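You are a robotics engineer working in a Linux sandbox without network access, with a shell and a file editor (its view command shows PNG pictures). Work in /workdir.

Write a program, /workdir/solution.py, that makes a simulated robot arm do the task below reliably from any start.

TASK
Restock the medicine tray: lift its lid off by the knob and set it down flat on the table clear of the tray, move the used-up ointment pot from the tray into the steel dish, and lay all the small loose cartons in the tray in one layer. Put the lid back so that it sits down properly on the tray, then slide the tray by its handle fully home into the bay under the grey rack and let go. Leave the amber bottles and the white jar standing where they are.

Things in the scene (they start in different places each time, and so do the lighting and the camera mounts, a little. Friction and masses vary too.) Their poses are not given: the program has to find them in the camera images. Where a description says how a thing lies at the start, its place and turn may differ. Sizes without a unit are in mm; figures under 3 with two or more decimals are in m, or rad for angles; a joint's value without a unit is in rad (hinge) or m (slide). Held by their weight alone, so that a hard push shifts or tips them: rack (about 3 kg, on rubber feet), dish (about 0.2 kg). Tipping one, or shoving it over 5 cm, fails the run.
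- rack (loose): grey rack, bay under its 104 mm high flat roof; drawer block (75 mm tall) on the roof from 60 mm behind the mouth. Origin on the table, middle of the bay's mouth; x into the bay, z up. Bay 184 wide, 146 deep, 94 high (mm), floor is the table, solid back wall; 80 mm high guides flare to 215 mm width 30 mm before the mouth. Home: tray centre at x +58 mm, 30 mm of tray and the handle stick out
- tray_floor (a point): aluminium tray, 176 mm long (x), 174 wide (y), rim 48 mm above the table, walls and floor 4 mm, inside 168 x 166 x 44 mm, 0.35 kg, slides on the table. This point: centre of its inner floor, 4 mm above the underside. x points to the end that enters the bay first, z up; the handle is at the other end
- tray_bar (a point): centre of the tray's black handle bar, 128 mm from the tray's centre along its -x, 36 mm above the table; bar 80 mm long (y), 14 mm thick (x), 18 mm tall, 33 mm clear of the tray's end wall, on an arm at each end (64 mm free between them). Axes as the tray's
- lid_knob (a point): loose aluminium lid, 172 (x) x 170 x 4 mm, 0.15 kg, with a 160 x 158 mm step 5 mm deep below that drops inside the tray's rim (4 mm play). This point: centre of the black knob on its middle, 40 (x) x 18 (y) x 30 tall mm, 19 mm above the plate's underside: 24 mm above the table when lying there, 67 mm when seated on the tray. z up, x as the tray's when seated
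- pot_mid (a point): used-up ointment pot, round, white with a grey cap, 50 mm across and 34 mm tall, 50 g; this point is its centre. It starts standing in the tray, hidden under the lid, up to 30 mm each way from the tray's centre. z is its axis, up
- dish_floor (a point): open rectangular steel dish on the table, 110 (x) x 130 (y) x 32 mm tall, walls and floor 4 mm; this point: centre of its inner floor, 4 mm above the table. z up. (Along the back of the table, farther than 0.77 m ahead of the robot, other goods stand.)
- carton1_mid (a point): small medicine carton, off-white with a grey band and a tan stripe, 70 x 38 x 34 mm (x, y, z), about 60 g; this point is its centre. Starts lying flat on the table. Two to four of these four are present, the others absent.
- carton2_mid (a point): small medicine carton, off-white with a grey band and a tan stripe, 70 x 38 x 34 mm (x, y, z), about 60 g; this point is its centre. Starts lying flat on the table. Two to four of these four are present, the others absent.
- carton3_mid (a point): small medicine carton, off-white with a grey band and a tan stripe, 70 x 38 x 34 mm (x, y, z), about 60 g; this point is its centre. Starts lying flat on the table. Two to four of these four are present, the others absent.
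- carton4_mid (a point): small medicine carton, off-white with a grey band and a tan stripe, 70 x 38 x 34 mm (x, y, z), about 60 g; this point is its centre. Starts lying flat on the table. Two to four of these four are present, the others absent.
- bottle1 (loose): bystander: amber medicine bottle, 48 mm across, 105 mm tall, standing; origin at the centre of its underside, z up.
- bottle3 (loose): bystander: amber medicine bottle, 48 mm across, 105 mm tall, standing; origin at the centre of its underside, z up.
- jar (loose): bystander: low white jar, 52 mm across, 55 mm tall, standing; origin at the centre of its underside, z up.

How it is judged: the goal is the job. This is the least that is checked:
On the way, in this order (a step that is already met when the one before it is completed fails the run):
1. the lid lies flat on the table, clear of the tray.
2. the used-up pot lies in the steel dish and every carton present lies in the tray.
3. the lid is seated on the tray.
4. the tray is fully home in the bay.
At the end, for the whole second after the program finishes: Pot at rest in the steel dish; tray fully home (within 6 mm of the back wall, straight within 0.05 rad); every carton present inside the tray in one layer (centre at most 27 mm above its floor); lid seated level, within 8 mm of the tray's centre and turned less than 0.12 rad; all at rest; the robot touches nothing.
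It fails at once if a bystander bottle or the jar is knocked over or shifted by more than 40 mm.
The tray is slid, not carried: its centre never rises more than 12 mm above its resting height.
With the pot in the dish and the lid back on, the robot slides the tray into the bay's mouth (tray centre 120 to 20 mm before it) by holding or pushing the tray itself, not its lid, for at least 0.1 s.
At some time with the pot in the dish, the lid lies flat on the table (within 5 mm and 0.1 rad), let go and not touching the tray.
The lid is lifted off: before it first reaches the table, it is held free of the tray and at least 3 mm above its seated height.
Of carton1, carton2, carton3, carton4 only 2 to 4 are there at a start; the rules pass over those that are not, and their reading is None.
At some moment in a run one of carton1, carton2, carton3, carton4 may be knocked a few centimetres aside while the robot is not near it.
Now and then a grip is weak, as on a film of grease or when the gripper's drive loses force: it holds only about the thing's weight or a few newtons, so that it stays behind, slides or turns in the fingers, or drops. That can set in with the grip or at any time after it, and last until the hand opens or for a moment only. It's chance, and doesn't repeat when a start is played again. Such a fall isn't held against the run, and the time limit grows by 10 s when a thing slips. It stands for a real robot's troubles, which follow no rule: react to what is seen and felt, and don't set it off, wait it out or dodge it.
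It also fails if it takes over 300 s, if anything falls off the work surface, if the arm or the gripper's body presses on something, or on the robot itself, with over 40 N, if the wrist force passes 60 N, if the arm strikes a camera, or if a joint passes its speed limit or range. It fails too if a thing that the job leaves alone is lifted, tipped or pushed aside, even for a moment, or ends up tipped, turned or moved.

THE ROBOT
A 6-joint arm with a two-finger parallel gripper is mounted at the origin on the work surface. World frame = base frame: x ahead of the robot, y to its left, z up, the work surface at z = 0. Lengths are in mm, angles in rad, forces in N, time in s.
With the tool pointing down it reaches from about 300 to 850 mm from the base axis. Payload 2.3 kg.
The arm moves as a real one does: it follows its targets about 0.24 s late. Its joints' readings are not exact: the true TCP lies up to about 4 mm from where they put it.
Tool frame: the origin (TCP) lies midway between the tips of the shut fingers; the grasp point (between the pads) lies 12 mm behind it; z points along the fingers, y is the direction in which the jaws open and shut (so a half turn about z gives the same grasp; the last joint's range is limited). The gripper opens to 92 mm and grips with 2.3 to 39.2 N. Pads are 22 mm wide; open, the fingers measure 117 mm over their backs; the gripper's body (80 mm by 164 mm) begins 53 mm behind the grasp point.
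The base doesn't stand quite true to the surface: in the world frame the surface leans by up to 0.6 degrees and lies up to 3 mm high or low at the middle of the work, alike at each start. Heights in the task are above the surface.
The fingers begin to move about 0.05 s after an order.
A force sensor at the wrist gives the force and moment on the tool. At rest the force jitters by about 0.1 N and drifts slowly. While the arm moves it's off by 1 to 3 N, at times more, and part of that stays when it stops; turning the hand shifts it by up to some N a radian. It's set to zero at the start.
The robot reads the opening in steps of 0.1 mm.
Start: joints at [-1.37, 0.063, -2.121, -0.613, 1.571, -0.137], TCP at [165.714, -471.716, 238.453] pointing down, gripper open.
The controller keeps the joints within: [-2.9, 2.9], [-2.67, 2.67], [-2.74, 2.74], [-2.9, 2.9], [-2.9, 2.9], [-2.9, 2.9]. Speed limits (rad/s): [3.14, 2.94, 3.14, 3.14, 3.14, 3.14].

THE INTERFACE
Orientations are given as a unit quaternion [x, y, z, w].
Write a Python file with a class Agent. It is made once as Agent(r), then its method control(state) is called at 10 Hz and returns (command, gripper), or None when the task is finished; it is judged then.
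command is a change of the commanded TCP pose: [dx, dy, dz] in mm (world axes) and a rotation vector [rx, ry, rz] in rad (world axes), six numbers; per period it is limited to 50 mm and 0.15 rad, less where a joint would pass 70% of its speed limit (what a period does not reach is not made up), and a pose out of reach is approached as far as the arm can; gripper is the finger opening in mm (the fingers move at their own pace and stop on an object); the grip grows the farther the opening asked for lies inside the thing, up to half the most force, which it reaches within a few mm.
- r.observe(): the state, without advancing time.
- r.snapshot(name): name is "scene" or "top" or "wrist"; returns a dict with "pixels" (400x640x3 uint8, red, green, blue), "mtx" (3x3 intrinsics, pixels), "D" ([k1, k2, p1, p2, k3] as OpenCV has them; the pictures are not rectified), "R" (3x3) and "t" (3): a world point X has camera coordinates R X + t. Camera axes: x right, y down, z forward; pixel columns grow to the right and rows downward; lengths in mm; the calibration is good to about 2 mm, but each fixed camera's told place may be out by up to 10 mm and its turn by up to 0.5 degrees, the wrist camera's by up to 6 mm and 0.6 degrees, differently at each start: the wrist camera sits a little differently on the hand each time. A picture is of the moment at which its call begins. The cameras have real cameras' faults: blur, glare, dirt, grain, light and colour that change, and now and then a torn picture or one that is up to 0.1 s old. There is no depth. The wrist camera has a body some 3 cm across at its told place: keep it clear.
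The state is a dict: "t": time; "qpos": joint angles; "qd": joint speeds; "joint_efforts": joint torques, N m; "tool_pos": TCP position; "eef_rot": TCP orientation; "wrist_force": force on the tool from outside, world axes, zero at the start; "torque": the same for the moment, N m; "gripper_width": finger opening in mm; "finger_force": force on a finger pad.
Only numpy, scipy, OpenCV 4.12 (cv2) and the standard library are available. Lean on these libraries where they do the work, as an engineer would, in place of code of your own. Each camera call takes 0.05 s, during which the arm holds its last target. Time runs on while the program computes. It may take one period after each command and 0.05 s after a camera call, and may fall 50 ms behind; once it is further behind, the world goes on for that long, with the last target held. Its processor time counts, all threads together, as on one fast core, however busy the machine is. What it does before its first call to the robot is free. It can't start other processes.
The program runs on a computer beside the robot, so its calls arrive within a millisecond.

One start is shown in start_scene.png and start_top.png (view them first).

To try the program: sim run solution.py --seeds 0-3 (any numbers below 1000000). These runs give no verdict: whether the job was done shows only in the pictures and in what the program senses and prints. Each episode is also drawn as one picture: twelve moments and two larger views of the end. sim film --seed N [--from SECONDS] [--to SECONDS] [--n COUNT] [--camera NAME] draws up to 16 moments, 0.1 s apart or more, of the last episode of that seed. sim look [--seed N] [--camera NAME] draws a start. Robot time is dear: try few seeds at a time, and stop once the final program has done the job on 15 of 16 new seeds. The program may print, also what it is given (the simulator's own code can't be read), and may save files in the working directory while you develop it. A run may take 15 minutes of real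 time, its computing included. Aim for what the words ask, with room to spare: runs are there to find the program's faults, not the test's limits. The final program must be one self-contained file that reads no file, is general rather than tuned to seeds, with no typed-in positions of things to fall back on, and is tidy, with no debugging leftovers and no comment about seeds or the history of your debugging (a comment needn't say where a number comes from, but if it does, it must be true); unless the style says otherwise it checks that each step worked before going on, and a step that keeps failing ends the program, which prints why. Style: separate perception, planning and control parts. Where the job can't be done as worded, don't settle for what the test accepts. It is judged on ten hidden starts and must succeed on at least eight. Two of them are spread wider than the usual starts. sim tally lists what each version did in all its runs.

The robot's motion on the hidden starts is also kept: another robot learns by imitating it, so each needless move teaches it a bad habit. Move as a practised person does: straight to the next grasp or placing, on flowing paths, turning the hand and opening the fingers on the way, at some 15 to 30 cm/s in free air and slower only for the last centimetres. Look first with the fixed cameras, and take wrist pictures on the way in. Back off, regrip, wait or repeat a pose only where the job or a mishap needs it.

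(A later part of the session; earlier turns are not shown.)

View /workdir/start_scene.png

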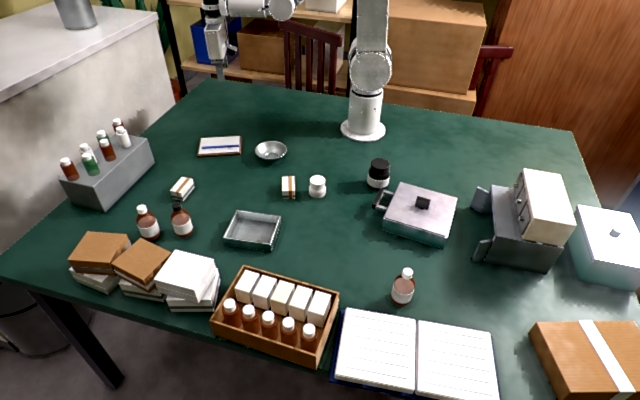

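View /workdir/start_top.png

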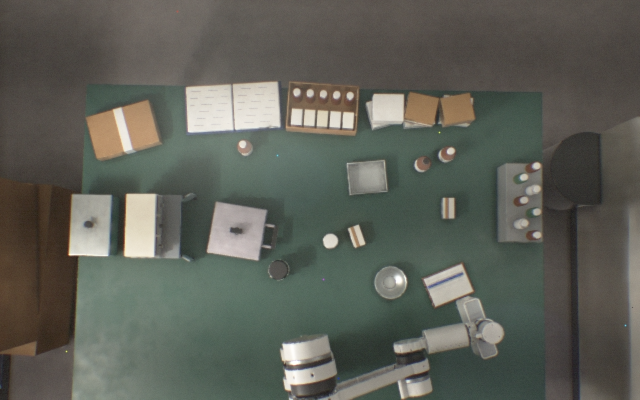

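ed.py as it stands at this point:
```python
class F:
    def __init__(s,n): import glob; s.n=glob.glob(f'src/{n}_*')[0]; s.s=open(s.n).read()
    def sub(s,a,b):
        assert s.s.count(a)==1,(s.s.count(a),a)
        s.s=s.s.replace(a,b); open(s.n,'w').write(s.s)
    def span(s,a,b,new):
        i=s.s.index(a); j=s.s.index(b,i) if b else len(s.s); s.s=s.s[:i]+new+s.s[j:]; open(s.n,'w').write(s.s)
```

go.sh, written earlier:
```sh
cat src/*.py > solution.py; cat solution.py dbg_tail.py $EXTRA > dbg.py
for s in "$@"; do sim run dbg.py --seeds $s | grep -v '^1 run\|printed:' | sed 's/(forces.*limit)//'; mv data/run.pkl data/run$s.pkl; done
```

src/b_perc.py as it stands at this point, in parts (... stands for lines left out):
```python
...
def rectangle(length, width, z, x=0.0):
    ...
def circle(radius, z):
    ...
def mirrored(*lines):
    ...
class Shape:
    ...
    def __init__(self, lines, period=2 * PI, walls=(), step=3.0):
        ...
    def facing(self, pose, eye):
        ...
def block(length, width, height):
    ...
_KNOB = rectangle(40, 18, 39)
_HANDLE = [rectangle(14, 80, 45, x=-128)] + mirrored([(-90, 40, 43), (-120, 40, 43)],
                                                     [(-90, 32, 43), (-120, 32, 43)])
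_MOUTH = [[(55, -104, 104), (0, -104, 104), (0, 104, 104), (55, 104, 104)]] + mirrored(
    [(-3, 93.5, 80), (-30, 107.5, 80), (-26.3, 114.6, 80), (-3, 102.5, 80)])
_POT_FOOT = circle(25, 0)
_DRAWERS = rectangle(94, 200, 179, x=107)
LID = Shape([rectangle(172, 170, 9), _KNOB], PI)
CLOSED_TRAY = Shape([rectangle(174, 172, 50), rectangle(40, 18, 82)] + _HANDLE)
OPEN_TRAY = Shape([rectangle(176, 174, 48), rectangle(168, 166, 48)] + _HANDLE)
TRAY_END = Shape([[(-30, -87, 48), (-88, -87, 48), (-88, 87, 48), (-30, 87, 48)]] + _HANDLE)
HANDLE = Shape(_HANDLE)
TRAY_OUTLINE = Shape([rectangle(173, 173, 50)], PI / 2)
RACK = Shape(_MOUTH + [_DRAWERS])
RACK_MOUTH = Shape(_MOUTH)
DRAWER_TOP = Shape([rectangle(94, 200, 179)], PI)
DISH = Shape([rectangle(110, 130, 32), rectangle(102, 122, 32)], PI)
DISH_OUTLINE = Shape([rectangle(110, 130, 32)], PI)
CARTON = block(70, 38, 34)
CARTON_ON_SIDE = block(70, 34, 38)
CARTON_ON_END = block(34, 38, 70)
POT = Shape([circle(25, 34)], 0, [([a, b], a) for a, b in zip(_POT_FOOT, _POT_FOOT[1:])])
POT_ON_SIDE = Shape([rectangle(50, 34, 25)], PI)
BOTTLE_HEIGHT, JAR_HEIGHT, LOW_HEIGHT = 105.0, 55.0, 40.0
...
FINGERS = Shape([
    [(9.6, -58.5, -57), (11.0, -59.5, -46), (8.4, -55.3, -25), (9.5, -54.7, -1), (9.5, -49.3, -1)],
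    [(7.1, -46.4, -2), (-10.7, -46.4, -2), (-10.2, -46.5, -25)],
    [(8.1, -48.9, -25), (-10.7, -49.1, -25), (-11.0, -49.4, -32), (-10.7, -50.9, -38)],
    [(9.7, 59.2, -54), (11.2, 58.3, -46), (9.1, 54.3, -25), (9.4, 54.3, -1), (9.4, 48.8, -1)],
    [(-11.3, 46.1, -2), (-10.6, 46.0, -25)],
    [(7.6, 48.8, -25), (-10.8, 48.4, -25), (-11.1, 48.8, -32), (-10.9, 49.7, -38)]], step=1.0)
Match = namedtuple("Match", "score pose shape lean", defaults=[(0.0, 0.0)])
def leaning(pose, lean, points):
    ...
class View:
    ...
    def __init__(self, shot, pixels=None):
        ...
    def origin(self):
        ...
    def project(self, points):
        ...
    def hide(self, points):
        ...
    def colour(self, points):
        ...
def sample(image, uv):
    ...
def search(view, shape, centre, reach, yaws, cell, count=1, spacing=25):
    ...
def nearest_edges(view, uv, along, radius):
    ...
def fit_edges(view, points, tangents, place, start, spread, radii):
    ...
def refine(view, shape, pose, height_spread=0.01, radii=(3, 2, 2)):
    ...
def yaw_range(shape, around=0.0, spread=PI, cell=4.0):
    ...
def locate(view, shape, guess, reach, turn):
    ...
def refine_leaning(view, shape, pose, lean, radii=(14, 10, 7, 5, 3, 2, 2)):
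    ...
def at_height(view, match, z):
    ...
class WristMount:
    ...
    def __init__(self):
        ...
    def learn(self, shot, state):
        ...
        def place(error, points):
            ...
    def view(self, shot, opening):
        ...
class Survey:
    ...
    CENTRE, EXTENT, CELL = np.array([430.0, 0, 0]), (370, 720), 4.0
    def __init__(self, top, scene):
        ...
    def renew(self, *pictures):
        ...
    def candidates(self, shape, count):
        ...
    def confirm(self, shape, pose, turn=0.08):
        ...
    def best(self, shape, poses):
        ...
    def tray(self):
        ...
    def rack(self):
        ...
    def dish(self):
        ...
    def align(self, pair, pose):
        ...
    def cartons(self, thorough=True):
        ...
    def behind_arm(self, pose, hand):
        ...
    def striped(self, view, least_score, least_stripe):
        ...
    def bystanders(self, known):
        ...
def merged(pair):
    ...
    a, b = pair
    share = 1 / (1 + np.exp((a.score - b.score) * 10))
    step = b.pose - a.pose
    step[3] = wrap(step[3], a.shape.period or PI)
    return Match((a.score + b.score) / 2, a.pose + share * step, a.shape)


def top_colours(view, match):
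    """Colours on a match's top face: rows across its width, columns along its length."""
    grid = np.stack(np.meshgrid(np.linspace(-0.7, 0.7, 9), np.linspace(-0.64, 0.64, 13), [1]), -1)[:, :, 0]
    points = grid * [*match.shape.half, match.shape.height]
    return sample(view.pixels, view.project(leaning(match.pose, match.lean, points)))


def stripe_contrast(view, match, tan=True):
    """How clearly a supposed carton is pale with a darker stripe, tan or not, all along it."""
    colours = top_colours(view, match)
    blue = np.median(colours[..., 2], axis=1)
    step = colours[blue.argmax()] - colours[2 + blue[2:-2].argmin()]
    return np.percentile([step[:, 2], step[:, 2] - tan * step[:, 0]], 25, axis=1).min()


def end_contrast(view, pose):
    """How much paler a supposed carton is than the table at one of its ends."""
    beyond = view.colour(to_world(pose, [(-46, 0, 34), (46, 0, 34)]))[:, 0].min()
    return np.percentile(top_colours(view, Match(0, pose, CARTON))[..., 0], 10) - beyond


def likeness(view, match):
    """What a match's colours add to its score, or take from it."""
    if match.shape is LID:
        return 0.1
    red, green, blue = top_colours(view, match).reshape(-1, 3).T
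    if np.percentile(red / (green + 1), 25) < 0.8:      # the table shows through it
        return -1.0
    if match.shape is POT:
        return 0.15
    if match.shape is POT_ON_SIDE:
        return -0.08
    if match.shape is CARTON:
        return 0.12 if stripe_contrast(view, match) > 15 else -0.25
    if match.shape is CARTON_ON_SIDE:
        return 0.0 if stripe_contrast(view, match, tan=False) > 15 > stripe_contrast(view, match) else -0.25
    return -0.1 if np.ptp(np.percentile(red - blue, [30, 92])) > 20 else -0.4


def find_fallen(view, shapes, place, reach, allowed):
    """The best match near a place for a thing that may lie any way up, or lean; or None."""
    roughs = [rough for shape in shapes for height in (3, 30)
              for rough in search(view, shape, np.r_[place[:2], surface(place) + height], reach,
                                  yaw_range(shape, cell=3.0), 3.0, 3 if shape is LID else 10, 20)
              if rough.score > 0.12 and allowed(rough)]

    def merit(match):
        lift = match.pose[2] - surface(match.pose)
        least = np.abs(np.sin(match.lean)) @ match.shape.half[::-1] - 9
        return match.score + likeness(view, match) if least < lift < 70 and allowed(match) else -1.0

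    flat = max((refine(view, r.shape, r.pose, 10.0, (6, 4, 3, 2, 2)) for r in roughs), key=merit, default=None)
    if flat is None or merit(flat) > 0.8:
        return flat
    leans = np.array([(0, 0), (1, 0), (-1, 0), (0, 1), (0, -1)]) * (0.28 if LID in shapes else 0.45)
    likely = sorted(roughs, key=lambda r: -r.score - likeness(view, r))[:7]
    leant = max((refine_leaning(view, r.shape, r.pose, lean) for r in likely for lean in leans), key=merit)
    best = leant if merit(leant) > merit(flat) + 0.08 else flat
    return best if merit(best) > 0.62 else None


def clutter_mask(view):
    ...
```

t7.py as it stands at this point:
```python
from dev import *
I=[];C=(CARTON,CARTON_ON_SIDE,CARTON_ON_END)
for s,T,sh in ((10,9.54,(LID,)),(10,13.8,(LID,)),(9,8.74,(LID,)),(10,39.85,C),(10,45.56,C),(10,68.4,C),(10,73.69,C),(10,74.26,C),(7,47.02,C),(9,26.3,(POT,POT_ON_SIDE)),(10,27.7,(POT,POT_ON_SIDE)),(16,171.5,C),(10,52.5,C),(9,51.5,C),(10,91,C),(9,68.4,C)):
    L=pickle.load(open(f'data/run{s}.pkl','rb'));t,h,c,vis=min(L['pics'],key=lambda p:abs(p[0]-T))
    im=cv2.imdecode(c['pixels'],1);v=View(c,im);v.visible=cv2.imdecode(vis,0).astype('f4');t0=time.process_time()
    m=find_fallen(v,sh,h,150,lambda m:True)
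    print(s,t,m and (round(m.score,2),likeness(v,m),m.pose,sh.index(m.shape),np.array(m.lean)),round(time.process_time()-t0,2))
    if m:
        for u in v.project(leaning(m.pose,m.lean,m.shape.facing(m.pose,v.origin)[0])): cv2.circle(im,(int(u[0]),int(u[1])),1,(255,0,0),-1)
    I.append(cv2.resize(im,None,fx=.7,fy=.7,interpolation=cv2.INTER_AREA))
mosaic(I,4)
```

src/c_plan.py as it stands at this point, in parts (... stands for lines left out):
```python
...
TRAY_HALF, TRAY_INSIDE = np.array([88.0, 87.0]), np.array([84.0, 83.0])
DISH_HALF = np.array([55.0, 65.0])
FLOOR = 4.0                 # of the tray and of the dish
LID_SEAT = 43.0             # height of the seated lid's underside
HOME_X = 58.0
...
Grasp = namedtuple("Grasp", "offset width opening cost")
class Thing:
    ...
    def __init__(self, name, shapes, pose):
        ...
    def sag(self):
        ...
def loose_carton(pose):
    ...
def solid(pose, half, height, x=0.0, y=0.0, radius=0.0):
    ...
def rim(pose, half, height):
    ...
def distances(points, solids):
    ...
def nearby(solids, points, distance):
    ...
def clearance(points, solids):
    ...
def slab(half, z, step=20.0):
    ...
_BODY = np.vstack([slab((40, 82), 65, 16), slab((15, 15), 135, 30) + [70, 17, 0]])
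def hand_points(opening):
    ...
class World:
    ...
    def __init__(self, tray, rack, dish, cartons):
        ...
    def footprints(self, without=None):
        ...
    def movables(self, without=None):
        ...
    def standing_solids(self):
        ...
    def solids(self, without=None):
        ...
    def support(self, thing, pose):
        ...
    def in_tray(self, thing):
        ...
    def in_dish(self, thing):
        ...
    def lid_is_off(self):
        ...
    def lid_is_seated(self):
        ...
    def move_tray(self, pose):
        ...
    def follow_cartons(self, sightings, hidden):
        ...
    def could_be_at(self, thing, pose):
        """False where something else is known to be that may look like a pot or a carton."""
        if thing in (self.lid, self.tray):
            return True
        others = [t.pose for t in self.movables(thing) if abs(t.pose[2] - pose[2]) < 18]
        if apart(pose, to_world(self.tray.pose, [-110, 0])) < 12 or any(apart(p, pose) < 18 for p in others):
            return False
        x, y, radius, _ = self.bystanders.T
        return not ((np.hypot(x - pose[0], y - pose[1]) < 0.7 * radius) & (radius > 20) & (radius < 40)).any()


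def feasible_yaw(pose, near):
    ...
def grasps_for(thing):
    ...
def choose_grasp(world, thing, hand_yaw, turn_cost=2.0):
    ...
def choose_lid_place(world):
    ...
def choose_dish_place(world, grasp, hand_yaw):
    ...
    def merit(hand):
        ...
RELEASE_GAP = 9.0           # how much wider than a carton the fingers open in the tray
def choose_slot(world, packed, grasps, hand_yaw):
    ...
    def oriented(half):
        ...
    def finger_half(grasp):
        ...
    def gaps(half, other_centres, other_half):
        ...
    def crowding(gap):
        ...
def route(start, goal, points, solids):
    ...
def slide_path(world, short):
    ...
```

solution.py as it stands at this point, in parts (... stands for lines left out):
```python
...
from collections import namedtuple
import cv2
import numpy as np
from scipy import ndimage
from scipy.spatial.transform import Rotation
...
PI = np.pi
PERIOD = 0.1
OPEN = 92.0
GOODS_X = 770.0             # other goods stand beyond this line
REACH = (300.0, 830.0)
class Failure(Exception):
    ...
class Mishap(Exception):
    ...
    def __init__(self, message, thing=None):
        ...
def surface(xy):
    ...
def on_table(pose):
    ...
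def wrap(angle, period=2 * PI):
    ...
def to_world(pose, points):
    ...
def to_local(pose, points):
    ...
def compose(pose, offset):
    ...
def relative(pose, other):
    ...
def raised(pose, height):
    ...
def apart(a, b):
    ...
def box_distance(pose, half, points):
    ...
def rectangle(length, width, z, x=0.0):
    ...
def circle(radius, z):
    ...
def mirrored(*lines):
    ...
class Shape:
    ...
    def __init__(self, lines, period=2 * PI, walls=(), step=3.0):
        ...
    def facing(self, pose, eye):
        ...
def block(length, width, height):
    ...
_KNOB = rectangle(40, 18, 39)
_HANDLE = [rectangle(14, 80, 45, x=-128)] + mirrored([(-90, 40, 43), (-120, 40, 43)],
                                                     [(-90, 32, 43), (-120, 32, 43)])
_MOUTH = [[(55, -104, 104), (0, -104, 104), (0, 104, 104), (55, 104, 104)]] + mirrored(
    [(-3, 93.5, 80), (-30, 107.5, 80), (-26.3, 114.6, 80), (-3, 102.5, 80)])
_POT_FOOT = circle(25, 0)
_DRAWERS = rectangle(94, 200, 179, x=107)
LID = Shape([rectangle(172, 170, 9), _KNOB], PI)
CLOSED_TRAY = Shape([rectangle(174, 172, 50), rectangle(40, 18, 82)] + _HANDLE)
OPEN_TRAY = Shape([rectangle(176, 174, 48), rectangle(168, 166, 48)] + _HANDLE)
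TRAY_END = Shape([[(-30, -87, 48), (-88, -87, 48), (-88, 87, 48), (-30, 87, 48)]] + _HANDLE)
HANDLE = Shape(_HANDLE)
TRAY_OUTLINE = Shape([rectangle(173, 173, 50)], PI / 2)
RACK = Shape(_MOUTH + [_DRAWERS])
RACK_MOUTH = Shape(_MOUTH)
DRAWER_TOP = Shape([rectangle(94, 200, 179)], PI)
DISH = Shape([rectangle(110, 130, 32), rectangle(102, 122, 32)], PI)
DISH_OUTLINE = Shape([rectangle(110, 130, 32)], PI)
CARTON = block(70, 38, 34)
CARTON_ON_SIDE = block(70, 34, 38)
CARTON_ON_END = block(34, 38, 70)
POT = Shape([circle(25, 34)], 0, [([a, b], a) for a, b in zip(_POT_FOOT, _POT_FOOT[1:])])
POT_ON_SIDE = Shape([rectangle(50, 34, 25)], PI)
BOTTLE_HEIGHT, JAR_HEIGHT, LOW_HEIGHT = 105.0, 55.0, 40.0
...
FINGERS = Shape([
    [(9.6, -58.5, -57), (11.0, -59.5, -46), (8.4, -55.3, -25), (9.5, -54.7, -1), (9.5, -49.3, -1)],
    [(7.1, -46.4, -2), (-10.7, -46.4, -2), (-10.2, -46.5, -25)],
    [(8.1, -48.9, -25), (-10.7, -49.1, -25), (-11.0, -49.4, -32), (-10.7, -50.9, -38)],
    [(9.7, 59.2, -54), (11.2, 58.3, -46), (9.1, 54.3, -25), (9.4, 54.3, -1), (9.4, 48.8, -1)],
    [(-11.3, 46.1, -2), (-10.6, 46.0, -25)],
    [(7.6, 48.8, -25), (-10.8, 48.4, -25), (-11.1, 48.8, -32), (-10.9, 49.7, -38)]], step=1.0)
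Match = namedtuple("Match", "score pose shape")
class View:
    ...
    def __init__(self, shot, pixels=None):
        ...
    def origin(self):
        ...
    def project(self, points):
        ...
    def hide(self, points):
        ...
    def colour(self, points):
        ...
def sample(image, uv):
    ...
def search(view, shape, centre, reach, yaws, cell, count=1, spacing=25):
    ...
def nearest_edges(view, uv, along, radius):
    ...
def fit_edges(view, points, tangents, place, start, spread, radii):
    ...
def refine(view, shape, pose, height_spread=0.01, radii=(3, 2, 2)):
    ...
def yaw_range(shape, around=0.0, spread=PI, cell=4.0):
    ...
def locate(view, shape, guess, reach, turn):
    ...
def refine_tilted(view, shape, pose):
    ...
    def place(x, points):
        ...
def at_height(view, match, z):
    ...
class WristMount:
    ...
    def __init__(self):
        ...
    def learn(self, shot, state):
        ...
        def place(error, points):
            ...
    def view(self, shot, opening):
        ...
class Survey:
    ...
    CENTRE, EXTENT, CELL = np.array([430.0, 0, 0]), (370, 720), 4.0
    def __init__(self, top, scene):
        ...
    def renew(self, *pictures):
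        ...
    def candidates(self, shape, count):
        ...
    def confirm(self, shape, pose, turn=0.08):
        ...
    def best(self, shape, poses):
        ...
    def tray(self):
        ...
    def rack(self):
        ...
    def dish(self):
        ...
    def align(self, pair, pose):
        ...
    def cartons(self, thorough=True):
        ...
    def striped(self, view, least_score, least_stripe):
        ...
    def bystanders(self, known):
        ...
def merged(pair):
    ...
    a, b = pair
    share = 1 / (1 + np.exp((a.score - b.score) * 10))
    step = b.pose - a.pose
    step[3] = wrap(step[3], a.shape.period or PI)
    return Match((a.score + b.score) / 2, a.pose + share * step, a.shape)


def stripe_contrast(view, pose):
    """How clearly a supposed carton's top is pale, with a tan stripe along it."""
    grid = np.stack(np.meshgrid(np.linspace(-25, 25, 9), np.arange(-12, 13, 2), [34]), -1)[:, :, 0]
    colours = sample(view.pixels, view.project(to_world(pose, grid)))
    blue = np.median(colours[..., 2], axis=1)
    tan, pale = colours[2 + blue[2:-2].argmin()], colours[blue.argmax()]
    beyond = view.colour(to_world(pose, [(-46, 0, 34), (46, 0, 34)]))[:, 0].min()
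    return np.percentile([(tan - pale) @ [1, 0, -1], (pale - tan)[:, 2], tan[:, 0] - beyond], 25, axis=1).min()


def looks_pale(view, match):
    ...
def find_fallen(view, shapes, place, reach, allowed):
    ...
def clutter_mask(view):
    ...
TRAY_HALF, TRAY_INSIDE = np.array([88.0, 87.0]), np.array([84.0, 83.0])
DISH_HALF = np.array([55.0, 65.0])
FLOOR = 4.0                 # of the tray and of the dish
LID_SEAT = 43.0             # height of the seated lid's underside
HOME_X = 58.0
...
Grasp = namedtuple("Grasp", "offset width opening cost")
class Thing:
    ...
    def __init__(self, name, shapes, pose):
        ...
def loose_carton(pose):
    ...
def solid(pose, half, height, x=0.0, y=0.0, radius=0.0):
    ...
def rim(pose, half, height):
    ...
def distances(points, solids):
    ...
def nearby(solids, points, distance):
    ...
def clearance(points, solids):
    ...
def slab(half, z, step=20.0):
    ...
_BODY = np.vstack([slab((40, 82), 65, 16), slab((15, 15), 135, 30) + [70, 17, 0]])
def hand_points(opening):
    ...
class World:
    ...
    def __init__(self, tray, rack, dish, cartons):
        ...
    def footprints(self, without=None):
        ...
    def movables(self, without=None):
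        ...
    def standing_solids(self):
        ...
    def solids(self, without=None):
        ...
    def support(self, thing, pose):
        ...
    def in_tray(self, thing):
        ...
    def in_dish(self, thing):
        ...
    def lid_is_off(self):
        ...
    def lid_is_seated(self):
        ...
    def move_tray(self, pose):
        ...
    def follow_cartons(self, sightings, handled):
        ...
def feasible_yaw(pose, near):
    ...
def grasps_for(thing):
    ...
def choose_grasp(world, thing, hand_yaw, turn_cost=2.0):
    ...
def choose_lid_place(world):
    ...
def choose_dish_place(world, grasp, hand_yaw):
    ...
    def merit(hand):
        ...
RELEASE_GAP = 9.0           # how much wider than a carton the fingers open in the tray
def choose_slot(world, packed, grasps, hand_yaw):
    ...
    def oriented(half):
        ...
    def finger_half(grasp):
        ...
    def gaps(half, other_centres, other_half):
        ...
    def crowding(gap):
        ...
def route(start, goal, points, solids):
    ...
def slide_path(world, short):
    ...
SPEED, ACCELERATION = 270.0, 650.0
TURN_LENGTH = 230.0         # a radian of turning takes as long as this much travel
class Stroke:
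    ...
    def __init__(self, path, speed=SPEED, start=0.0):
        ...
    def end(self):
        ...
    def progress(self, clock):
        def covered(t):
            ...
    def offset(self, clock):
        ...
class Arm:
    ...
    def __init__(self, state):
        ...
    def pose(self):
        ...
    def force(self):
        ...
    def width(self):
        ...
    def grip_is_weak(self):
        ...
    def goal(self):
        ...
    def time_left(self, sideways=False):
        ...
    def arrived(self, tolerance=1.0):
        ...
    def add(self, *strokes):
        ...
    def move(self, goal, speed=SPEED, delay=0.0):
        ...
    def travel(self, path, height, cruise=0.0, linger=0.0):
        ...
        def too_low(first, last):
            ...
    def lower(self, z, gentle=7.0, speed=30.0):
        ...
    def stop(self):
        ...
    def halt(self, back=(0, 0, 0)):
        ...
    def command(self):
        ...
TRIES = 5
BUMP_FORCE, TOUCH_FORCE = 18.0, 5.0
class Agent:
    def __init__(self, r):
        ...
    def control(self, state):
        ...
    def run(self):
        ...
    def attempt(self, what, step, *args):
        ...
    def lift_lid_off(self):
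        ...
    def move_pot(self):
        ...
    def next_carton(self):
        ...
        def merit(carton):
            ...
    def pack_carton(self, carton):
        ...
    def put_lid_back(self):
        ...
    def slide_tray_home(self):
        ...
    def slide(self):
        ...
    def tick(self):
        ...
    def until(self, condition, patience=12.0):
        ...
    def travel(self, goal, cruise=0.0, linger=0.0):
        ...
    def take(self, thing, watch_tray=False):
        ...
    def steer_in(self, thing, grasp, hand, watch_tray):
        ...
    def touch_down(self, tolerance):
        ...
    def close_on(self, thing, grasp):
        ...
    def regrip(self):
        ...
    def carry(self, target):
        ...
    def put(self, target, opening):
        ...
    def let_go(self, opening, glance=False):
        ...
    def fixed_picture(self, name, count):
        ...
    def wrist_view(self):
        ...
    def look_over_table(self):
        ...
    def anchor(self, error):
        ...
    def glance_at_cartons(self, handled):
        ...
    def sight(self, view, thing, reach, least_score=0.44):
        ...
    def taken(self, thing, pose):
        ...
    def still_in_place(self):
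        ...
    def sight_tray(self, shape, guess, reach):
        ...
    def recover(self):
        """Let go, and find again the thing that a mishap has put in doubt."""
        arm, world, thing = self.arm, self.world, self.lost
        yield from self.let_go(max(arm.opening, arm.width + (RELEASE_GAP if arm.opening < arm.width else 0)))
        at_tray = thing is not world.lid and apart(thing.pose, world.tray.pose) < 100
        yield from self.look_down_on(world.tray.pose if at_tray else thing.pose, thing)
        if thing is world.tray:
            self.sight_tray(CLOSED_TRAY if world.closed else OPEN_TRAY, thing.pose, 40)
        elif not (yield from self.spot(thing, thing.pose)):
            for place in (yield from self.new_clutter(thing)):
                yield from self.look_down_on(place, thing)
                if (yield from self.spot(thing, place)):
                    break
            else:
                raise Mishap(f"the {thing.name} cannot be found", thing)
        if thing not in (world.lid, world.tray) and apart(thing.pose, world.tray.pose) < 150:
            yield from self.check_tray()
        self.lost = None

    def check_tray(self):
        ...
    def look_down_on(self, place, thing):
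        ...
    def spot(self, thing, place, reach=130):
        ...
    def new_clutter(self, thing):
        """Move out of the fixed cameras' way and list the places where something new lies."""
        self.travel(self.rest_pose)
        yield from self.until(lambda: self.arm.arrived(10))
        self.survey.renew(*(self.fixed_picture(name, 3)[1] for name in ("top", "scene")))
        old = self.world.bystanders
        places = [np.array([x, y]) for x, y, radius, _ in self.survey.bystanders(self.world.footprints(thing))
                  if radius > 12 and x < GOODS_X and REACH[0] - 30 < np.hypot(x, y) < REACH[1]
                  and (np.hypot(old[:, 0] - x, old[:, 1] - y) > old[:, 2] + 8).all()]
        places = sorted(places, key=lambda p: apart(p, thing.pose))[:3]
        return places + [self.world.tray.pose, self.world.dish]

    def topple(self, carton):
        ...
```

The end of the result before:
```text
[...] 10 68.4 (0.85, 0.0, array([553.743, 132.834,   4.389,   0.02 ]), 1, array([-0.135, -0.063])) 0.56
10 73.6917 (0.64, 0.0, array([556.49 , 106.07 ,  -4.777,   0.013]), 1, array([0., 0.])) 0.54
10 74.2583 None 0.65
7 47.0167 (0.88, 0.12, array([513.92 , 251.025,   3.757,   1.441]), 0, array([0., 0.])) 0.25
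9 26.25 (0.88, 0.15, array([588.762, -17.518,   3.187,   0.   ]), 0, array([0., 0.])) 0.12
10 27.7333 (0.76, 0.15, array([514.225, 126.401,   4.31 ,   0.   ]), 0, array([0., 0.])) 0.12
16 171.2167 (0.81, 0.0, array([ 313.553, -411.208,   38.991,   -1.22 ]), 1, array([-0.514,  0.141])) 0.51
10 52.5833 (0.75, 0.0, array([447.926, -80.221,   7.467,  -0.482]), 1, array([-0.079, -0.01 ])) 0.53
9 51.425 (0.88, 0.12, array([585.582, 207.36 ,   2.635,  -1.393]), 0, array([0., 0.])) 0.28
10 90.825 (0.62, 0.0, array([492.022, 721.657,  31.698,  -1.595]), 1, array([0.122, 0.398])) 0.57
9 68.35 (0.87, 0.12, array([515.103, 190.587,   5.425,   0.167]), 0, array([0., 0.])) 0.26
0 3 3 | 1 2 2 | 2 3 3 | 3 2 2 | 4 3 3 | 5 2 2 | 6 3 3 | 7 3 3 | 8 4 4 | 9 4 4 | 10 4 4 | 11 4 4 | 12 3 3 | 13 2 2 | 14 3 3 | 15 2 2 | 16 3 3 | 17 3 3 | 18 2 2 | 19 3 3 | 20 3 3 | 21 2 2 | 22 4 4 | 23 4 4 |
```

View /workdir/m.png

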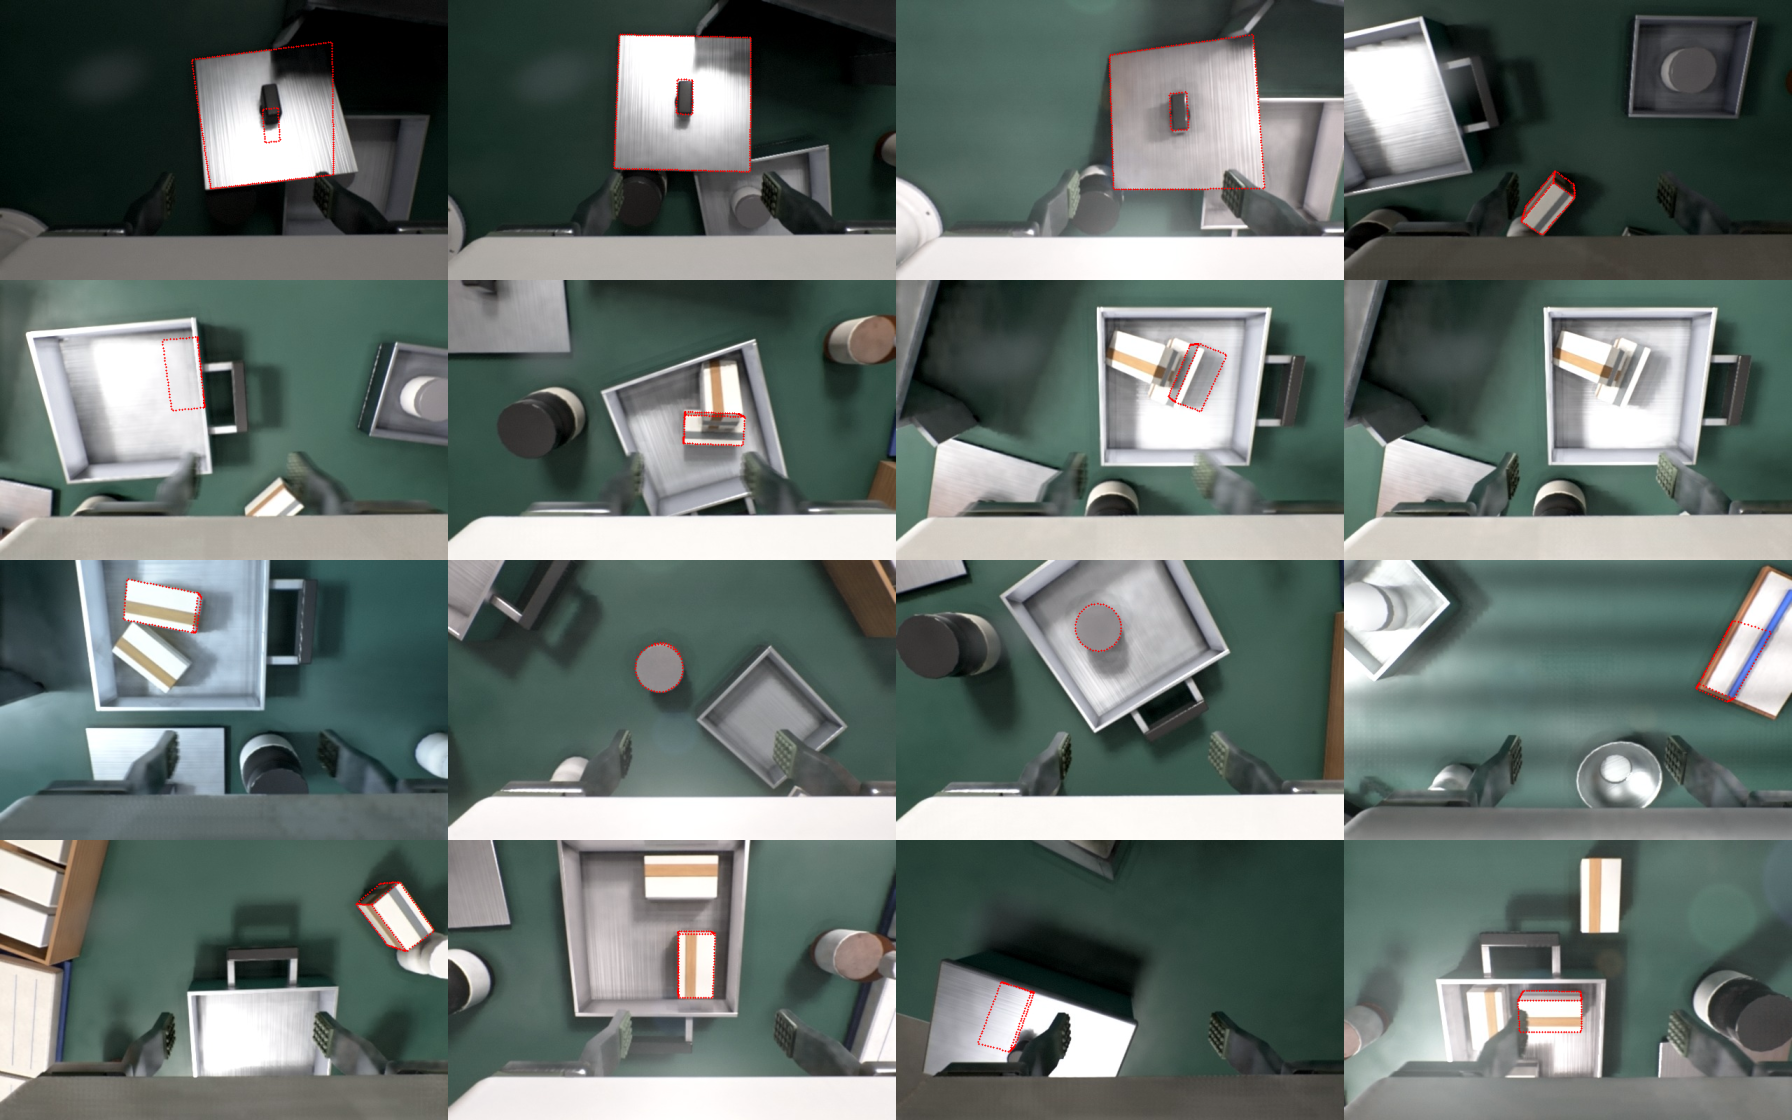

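```bash
cd /workdir; python3 - <<'E'
from ed import F
f=F('b')
f.sub('def top_colours(view, match):','def top_colours(view, match, share=0.64):')
f.sub('np.linspace(-0.64, 0.64, 13)','np.linspace(-share, share, 13)')
f.span('def stripe_contrast','def end_contrast','''def stripe_contrast(view, match):
    """How clearly a supposed carton's top is pale, with a tan stripe all along it."""
    colours = top_colours(view, match)
    blue = np.median(colours[..., 2], axis=1)
    step = colours[blue.argmax()] - colours[2 + blue[2:-2].argmin()]
    return np.percentile([step[:, 2], step[:, 2] - step[:, 0]], 25, axis=1).min()


def has_band(view, match):
    """Whether a grey band runs between two pale ones, as on a carton's side."""
    red = top_colours(view, match, 0.88)[..., 0]
    band = 2 + np.median(red, axis=1)[2:-2].argmin()
    return np.percentile(red[band] / (np.minimum(red[:band].max(0), red[band + 1:].max(0)) + 1), 75) < 0.85


def tan_stripes(view, level):
    """Rough carton matches on both sides of each tan stripe in a picture."""
    red, blue = view.smooth[..., 0], view.smooth[..., 2]
    tan = ((red - blue) > 20 + 0.08 * red).astype(np.uint8)
    matches = []
    for contour in cv2.findContours(tan, cv2.RETR_EXTERNAL, cv2.CHAIN_APPROX_SIMPLE)[0]:
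        if 200 < cv2.contourArea(contour) < 4000:
            rays = np.c_[cv2.undistortPoints(contour.astype(float), view.K, view.D)[:, 0], np.ones(len(contour))]
            rays = rays @ view.R
            flat = view.origin[:2] + rays[:, :2] * (level + CARTON.height - view.origin[2]) / rays[:, 2:]
            centre, (a, b), angle = cv2.minAreaRect(flat.astype(np.float32))
            stripe = np.array([*centre, level, np.radians(angle) + (a < b) * PI / 2])
            matches += [Match(1.0, compose(stripe, [0, y, 0, 0]), CARTON) for y in (-6, 6)]
    return matches


''')
f.sub("0.0 if stripe_contrast(view, match, tan=False) > 15 > stripe_contrast(view, match) else -0.25","0.05 if has_band(view, match) else -0.3")
f.sub('''        return 0.1
''','''        knob, plate = (view.colour(leaning(match.pose, match.lean, np.array(ring))).mean(1)
                       for ring in (np.multiply(circle(1, 39), [15, 5, 1]), circle(65, 9)))
        return 0.1 if np.percentile(knob, 85) < 0.75 * np.median(plate) else -0.3
''')
f.span('    roughs = [rough for','    def merit','''    roughs = [rough for shape in shapes for height in (3, 30)
              for rough in search(view, shape, np.r_[place[:2], surface(place) + height], reach,
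                                  yaw_range(shape, cell=3.0), 3.0, 3 if shape is LID else 10, 20)]
    if CARTON in shapes:
        roughs += [r for r in tan_stripes(view, surface(place) + 18) if apart(r.pose, place) < reach]
    roughs = [r for r in roughs if r.score > 0.12 and allowed(r)]

''')
f.span('    leans = np.array','    best = leant','''    if LID in shapes:
        leans = 0.3 * np.mgrid[-1:2, -1:2].reshape(2, -1).T
    else:
        leans = [(0, 0), (0.45, 0), (-0.45, 0), (0, 0.35), (0, -0.35), (0, 0.7), (0, -0.7)]
    tries = []
    for rough in sorted(roughs, key=lambda r: -r.score - likeness(view, r))[:7]:
        top = np.array([0, 0, rough.shape.height])
        for lean in leans:
            start = rough.pose + np.r_[to_world(rough.pose, top) - leaning(rough.pose, lean, top), 0]
            tries.append(refine_leaning(view, rough.shape, start, lean))
    leant = max(tries, key=merit)
''')
f=F('e')
f.sub('REACH[0] - 30 < np.hypot(x, y) < REACH[1]','REACH[0] - 30 < np.hypot(x, y) < REACH[1] and apart((x, y), thing.pose) < 400')
E
sed -i 's/lambda m:True/lambda m:not(s==10 and 60<t<80 and apart(m.pose,(553,133))<18)/' t7.py;  OMP_NUM_THREADS=1 python3 t7.py
```

View /workdir/m.png

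```text
10 9.5417 (0.64, 0.1, array([393.403, 258.828,  23.675,  -1.428]), 0, array([ 0.044, -0.333])) 0.56
10 13.6583 (0.92, 0.1, array([395.879, 264.706,  24.019,  -1.437]), 0, array([ 0.008, -0.313])) 0.6
9 8.7417 (0.93, 0.1, array([387.766, 279.248,  45.322,  -1.266]), 0, array([ 0.248, -0.338])) 0.59
10 39.85 (0.79, 0.05, array([443.721, -82.628,   2.132,  -0.495]), 1, array([0., 0.])) 0.24
10 45.5583 (0.79, 0.12, array([454.771, -66.823,  27.564,   2.605]), 0, array([ 0.497, -0.172])) 0.56
10 68.4 (0.81, 0.05, array([447.505, 143.389,   2.554,  -1.213]), 1, array([-0.182, -0.067])) 0.59
10 73.6917 (0.83, 0.12, array([552.578, 179.128,  29.423,   1.58 ]), 0, array([0.051, 0.555])) 0.5
10 74.2583 (0.83, 0.12, array([552.785, 179.108,  28.174,   1.581]), 0, array([0.038, 0.546])) 0.51
7 47.0167 (0.88, 0.12, array([513.879, 250.933,   4.234,   1.441]), 0, array([0., 0.])) 0.24
9 26.25 (0.88, 0.15, array([588.762, -17.518,   3.187,   0.   ]), 0, array([0., 0.])) 0.11
10 27.7333 (0.76, 0.15, array([514.225, 126.401,   4.31 ,   0.   ]), 0, array([0., 0.])) 0.11
16 171.2167 (0.73, 0.05, array([ 297.508, -421.75 ,   12.903,   -1.176]), 1, array([-0.312, -0.009])) 0.57
10 52.5833 (0.75, 0.05, array([448.76 , -80.011,   8.73 ,  -0.479]), 1, array([-0.083, -0.017])) 0.57
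9 51.425 (0.88, 0.12, array([585.582, 207.36 ,   2.635,  -1.393]), 0, array([0., 0.])) 0.25
10 90.825 None 0.58
9 68.35 (0.87, 0.12, array([515.103, 190.587,   5.425,   0.167]), 0, array([0., 0.])) 0.25
```

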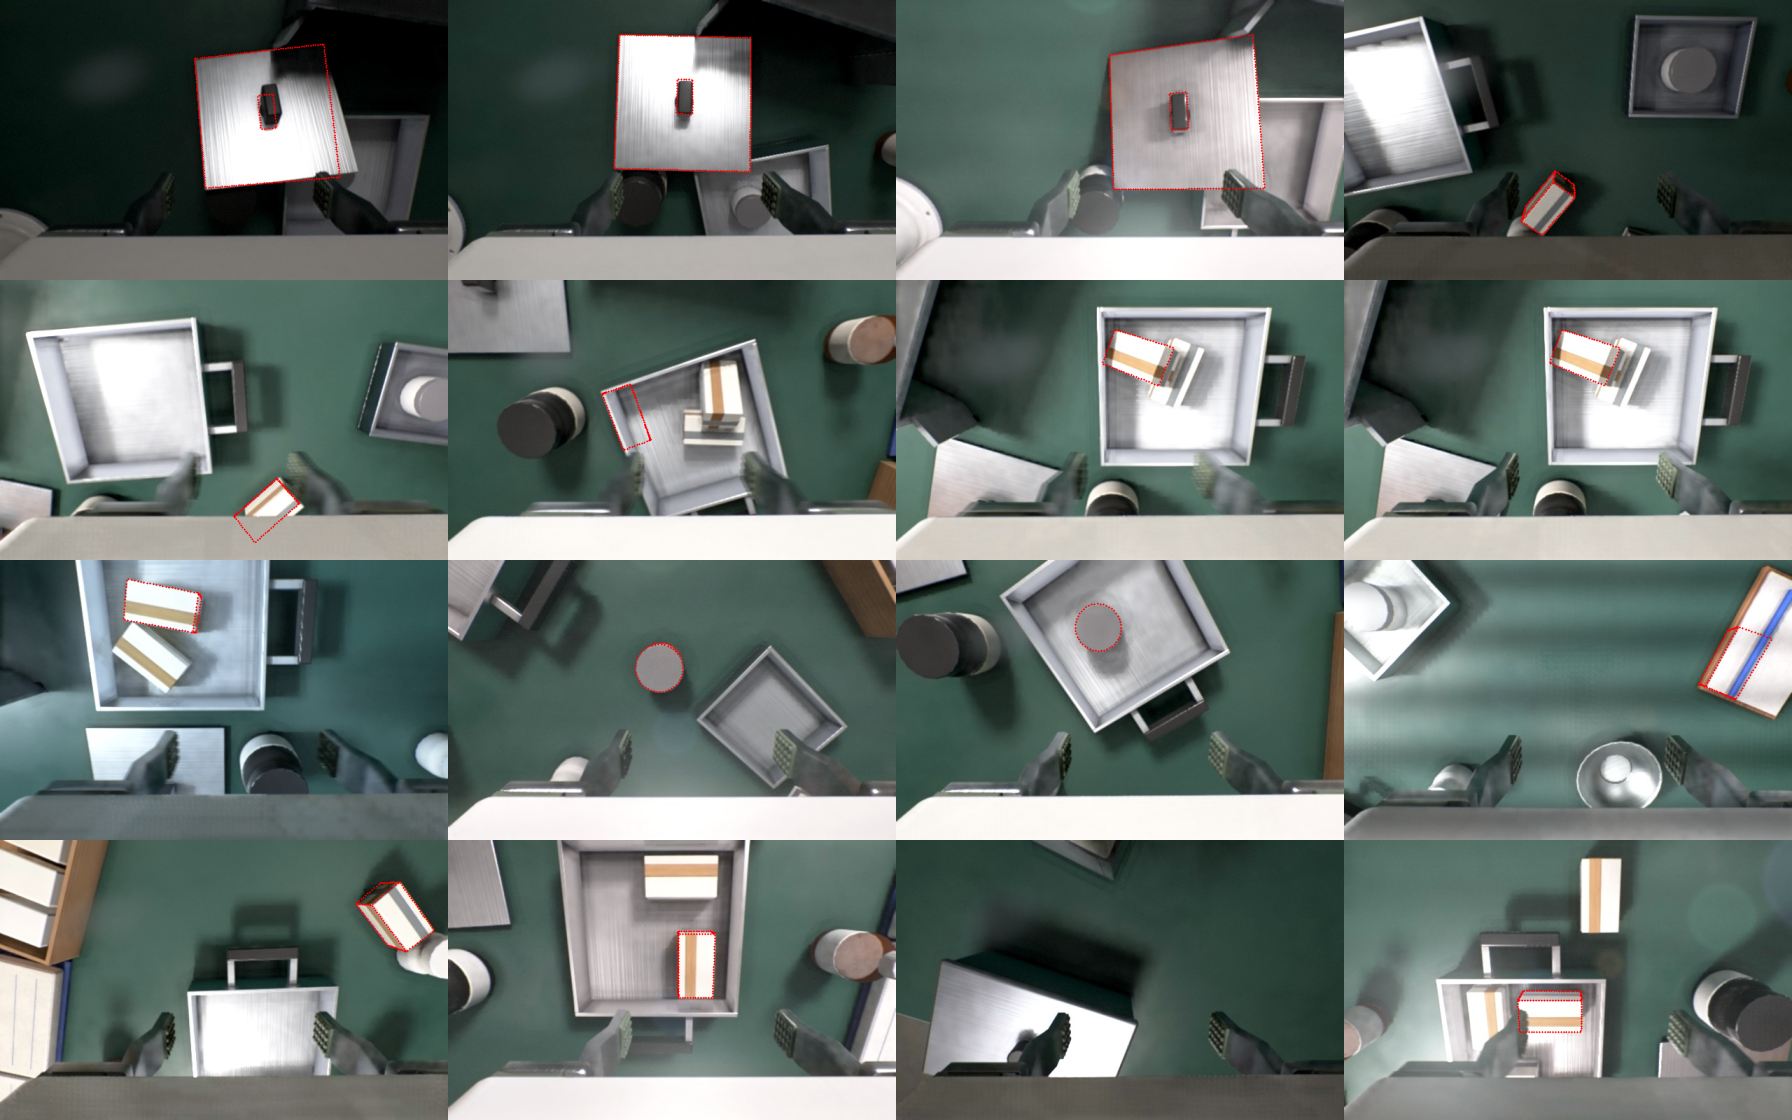

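```bash
cd /workdir; python3 - <<'E'
from ed import F
f=F('b')
f.span('    red = top_colours(view, match, 0.88)','def tan_stripes','''    red, _, blue = top_colours(view, match, 0.88).transpose(2, 0, 1)
    band = 2 + np.median(red, axis=1)[2:-2].argmin()
    beside = np.minimum(red[:band].max(0), red[band + 1:].max(0))
    return np.percentile(red[band] / (beside + 1), 75) < 0.85 and np.median(blue[band] - red[band]) < 50


''')
f.sub('''    leant = max(tries, key=merit)
''','''    leant = max(tries, key=merit)
    leant = max((refine_leaning(view, leant.shape, leant.pose, leant.lean + change)
                 for change in 0.2 * np.mgrid[-1:2, -1:2].reshape(2, -1).T), key=merit)
''')
f=F('c')
f.sub('''        x, y, radius, _ = self.bystanders.T
''','''        if abs(box_distance(self.tray.pose, TRAY_HALF - 2, pose[:2])) < 13 and pose[2] < self.tray.pose[2] + 25:
            return False
        x, y, radius, _ = self.bystanders.T
''')
f=F('e')
f.sub('''        if thing not in (world.lid, world.tray) and apart''','''        if not thing.level and apart(thing.pose, arm.pose) > 80:
            yield from self.look_down_on(thing.pose)
            yield from self.spot(thing, thing.pose)
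        if thing not in (world.lid, world.tray) and apart''')
E
EXTRA=f1.py sh go.sh 10 16 22
```

```text
seed 10: ran (82.35 s, 1.5 s of it while the program computed)
  peaks : {'wrist_N': 12.0, 'joint_speed': 0.47}
    INJECT drop pot 12.9 [509.55 151.45  58.98   1.57]
    13.3 s, trying to move the pot to the dish: the pot slipped out of the fingers.
      spot pot True [524.49 118.02   5.13  -0.  ] 0 True
    MOVED False [ 557.55 -355.26    4.96    0.33] [ 596.95 -365.53    5.29    0.35]
    23.6 s: the grip on the carton is failing; gripping it again.
    24.5 s: the grip on the carton is failing; gripping it again.
      tight carton 5.815053939819336 Grasp(offset=array([-17.87,   0.  ,  12.4 ,   0.  ]), width=37.926, opening=np.float64(62.0), cost=5.3999999999999995)
    INJECT drop carton 27.2 [555.3  -98.69 142.91   0.17]
    27.6 s, trying to pack a carton: the carton slipped out of the fingers.
      spot carton True [553.1  -35.31   2.46   0.55] 0 True
    INJECT drop carton 40.1 [502.43  79.1   88.88   1.54]
    40.5 s, trying to pack a carton: the carton slipped out of the fingers.
      spot carton True [460.11 142.23   4.76   1.43] 1 True
    INJECT drop lid 65.4 [320.85 282.29 128.34   1.64]
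    65.8 s, trying to put the lid back: the lid slipped out of the fingers.
      spot lid True [293.19 299.12  -1.     1.94] 0 True
    Done: the tray is restocked and home.
    packed [array([-33.73, -36.8 ,  -1.57]), array([-30.29,  55.97,  -0.18]), array([ 37.49, -40.16,  -3.12]), array([49.02, 30.22, -1.56])] lid [ 0.74  1.56 43.   -0.01] tray [55.4  -2.82 -0.36  0.  ]
seed 10 drawn, picture: /workdir/pics/film_46_10.png
seed 16: ran (67.11 s, 0.96 s of it while the program computed)
  peaks : {'wrist_N': 16.67, 'joint_speed': 0.45}
    INJECT drop pot 13.3 [492.76 150.48  59.     1.64]
    13.7 s, trying to move the pot to the dish: the pot slipped out of the fingers.
      spot pot True [496.63 138.18   4.88   0.  ] 0 True
    24.5 s: the grip on the carton is failing; gripping it again.
    INJECT drop carton 35.1 [463.64 135.46  89.45   0.19]
    35.5 s, trying to pack a carton: the carton slipped out of the fingers.
      spot carton True [465.67 164.61   4.58   0.35] 0 True
    INJECT drop lid 50.8 [328.   271.31 138.37   1.68]
    51.2 s, trying to put the lid back: the lid slipped out of the fingers.
      spot lid True [316.49 237.1   -0.43   1.66] 0 True
      tight tray 1.203324317932129 Grasp(offset=array([-128,    0,   27,    0]), width=80, opening=92.0, cost=0)
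    Done: the tray is restocked and home.
    packed [array([ 30.4 , -35.4 ,   3.13]), array([-15.26,  33.51,  -1.32]), array([49.39, 31.28, -1.57])] lid [ 1.83  1.32 43.    0.  ] tray [55.5  -1.89 -0.49 -0.01]
seed 16 drawn, picture: /workdir/pics/film_47_16.png
seed 22: ran (90.67 s, 4.58 s of it while the program computed)
  peaks : {'wrist_N': 32.61, 'joint_speed': 0.46}
    12.5 s: the grip on the pot is failing; gripping it again.
    INJECT drop carton 21.3 [508.86 -11.95  79.94   0.33]
    21.7 s, trying to pack a carton: the carton slipped out of the fingers.
      spot carton True [506.26  32.16  13.62   0.18] 0 False
    30.3 s: the carton may have shifted in the fingers; feeling the way down.
    32.8 s, trying to pack a carton: the carton touched down early.
      spot carton True [487.66 245.64   3.98   0.17] 0 True
    INJECT drop carton 40.3 [510.   156.63  71.82  -1.35]
    40.8 s, trying to pack a carton: the carton touched down early.
      spot carton True [535.64 172.32   4.72  -1.33] 0 True
    INJECT drop carton 56.1 [450.8  -77.68  88.33  -0.68]
    56.5 s, trying to pack a carton: the carton slipped out of the fingers.
      spot carton True [411.49  -1.01   1.78  -0.89] 0 True
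      tight carton 3.3565266903014734 Grasp(offset=array([ 0.  ,  0.  , 11.  , -1.57]), width=70, opening=86, cost=8)
    INJECT drop lid 71.5 [516.93  50.81  84.71   1.73]
    71.9 s, trying to put the lid back: the lid slipped out of the fingers.
      spot lid True [504.19  88.06  50.25   1.74] 0 False
    78.0 s: the lid may have shifted in the fingers; feeling the way down.
    80.7 s, trying to put the lid back: the lid touched down early.
      spot lid True [472.   191.31  43.37   1.75] 0 True
    Done: the tray is restocked and home.
    packed [array([ 51.71, -24.17,  -1.58]), array([-29.42, -58.98,  -3.07]), array([-41.2 ,  25.17,  -1.58]), array([ 7.09, 24.53, -1.58])] lid [ 0.34  0.39 43.    0.  ] tray [57.24 -0.98 -0.43 -0.01]
seed 22 drawn, picture: /workdir/pics/film_48_22.png
```

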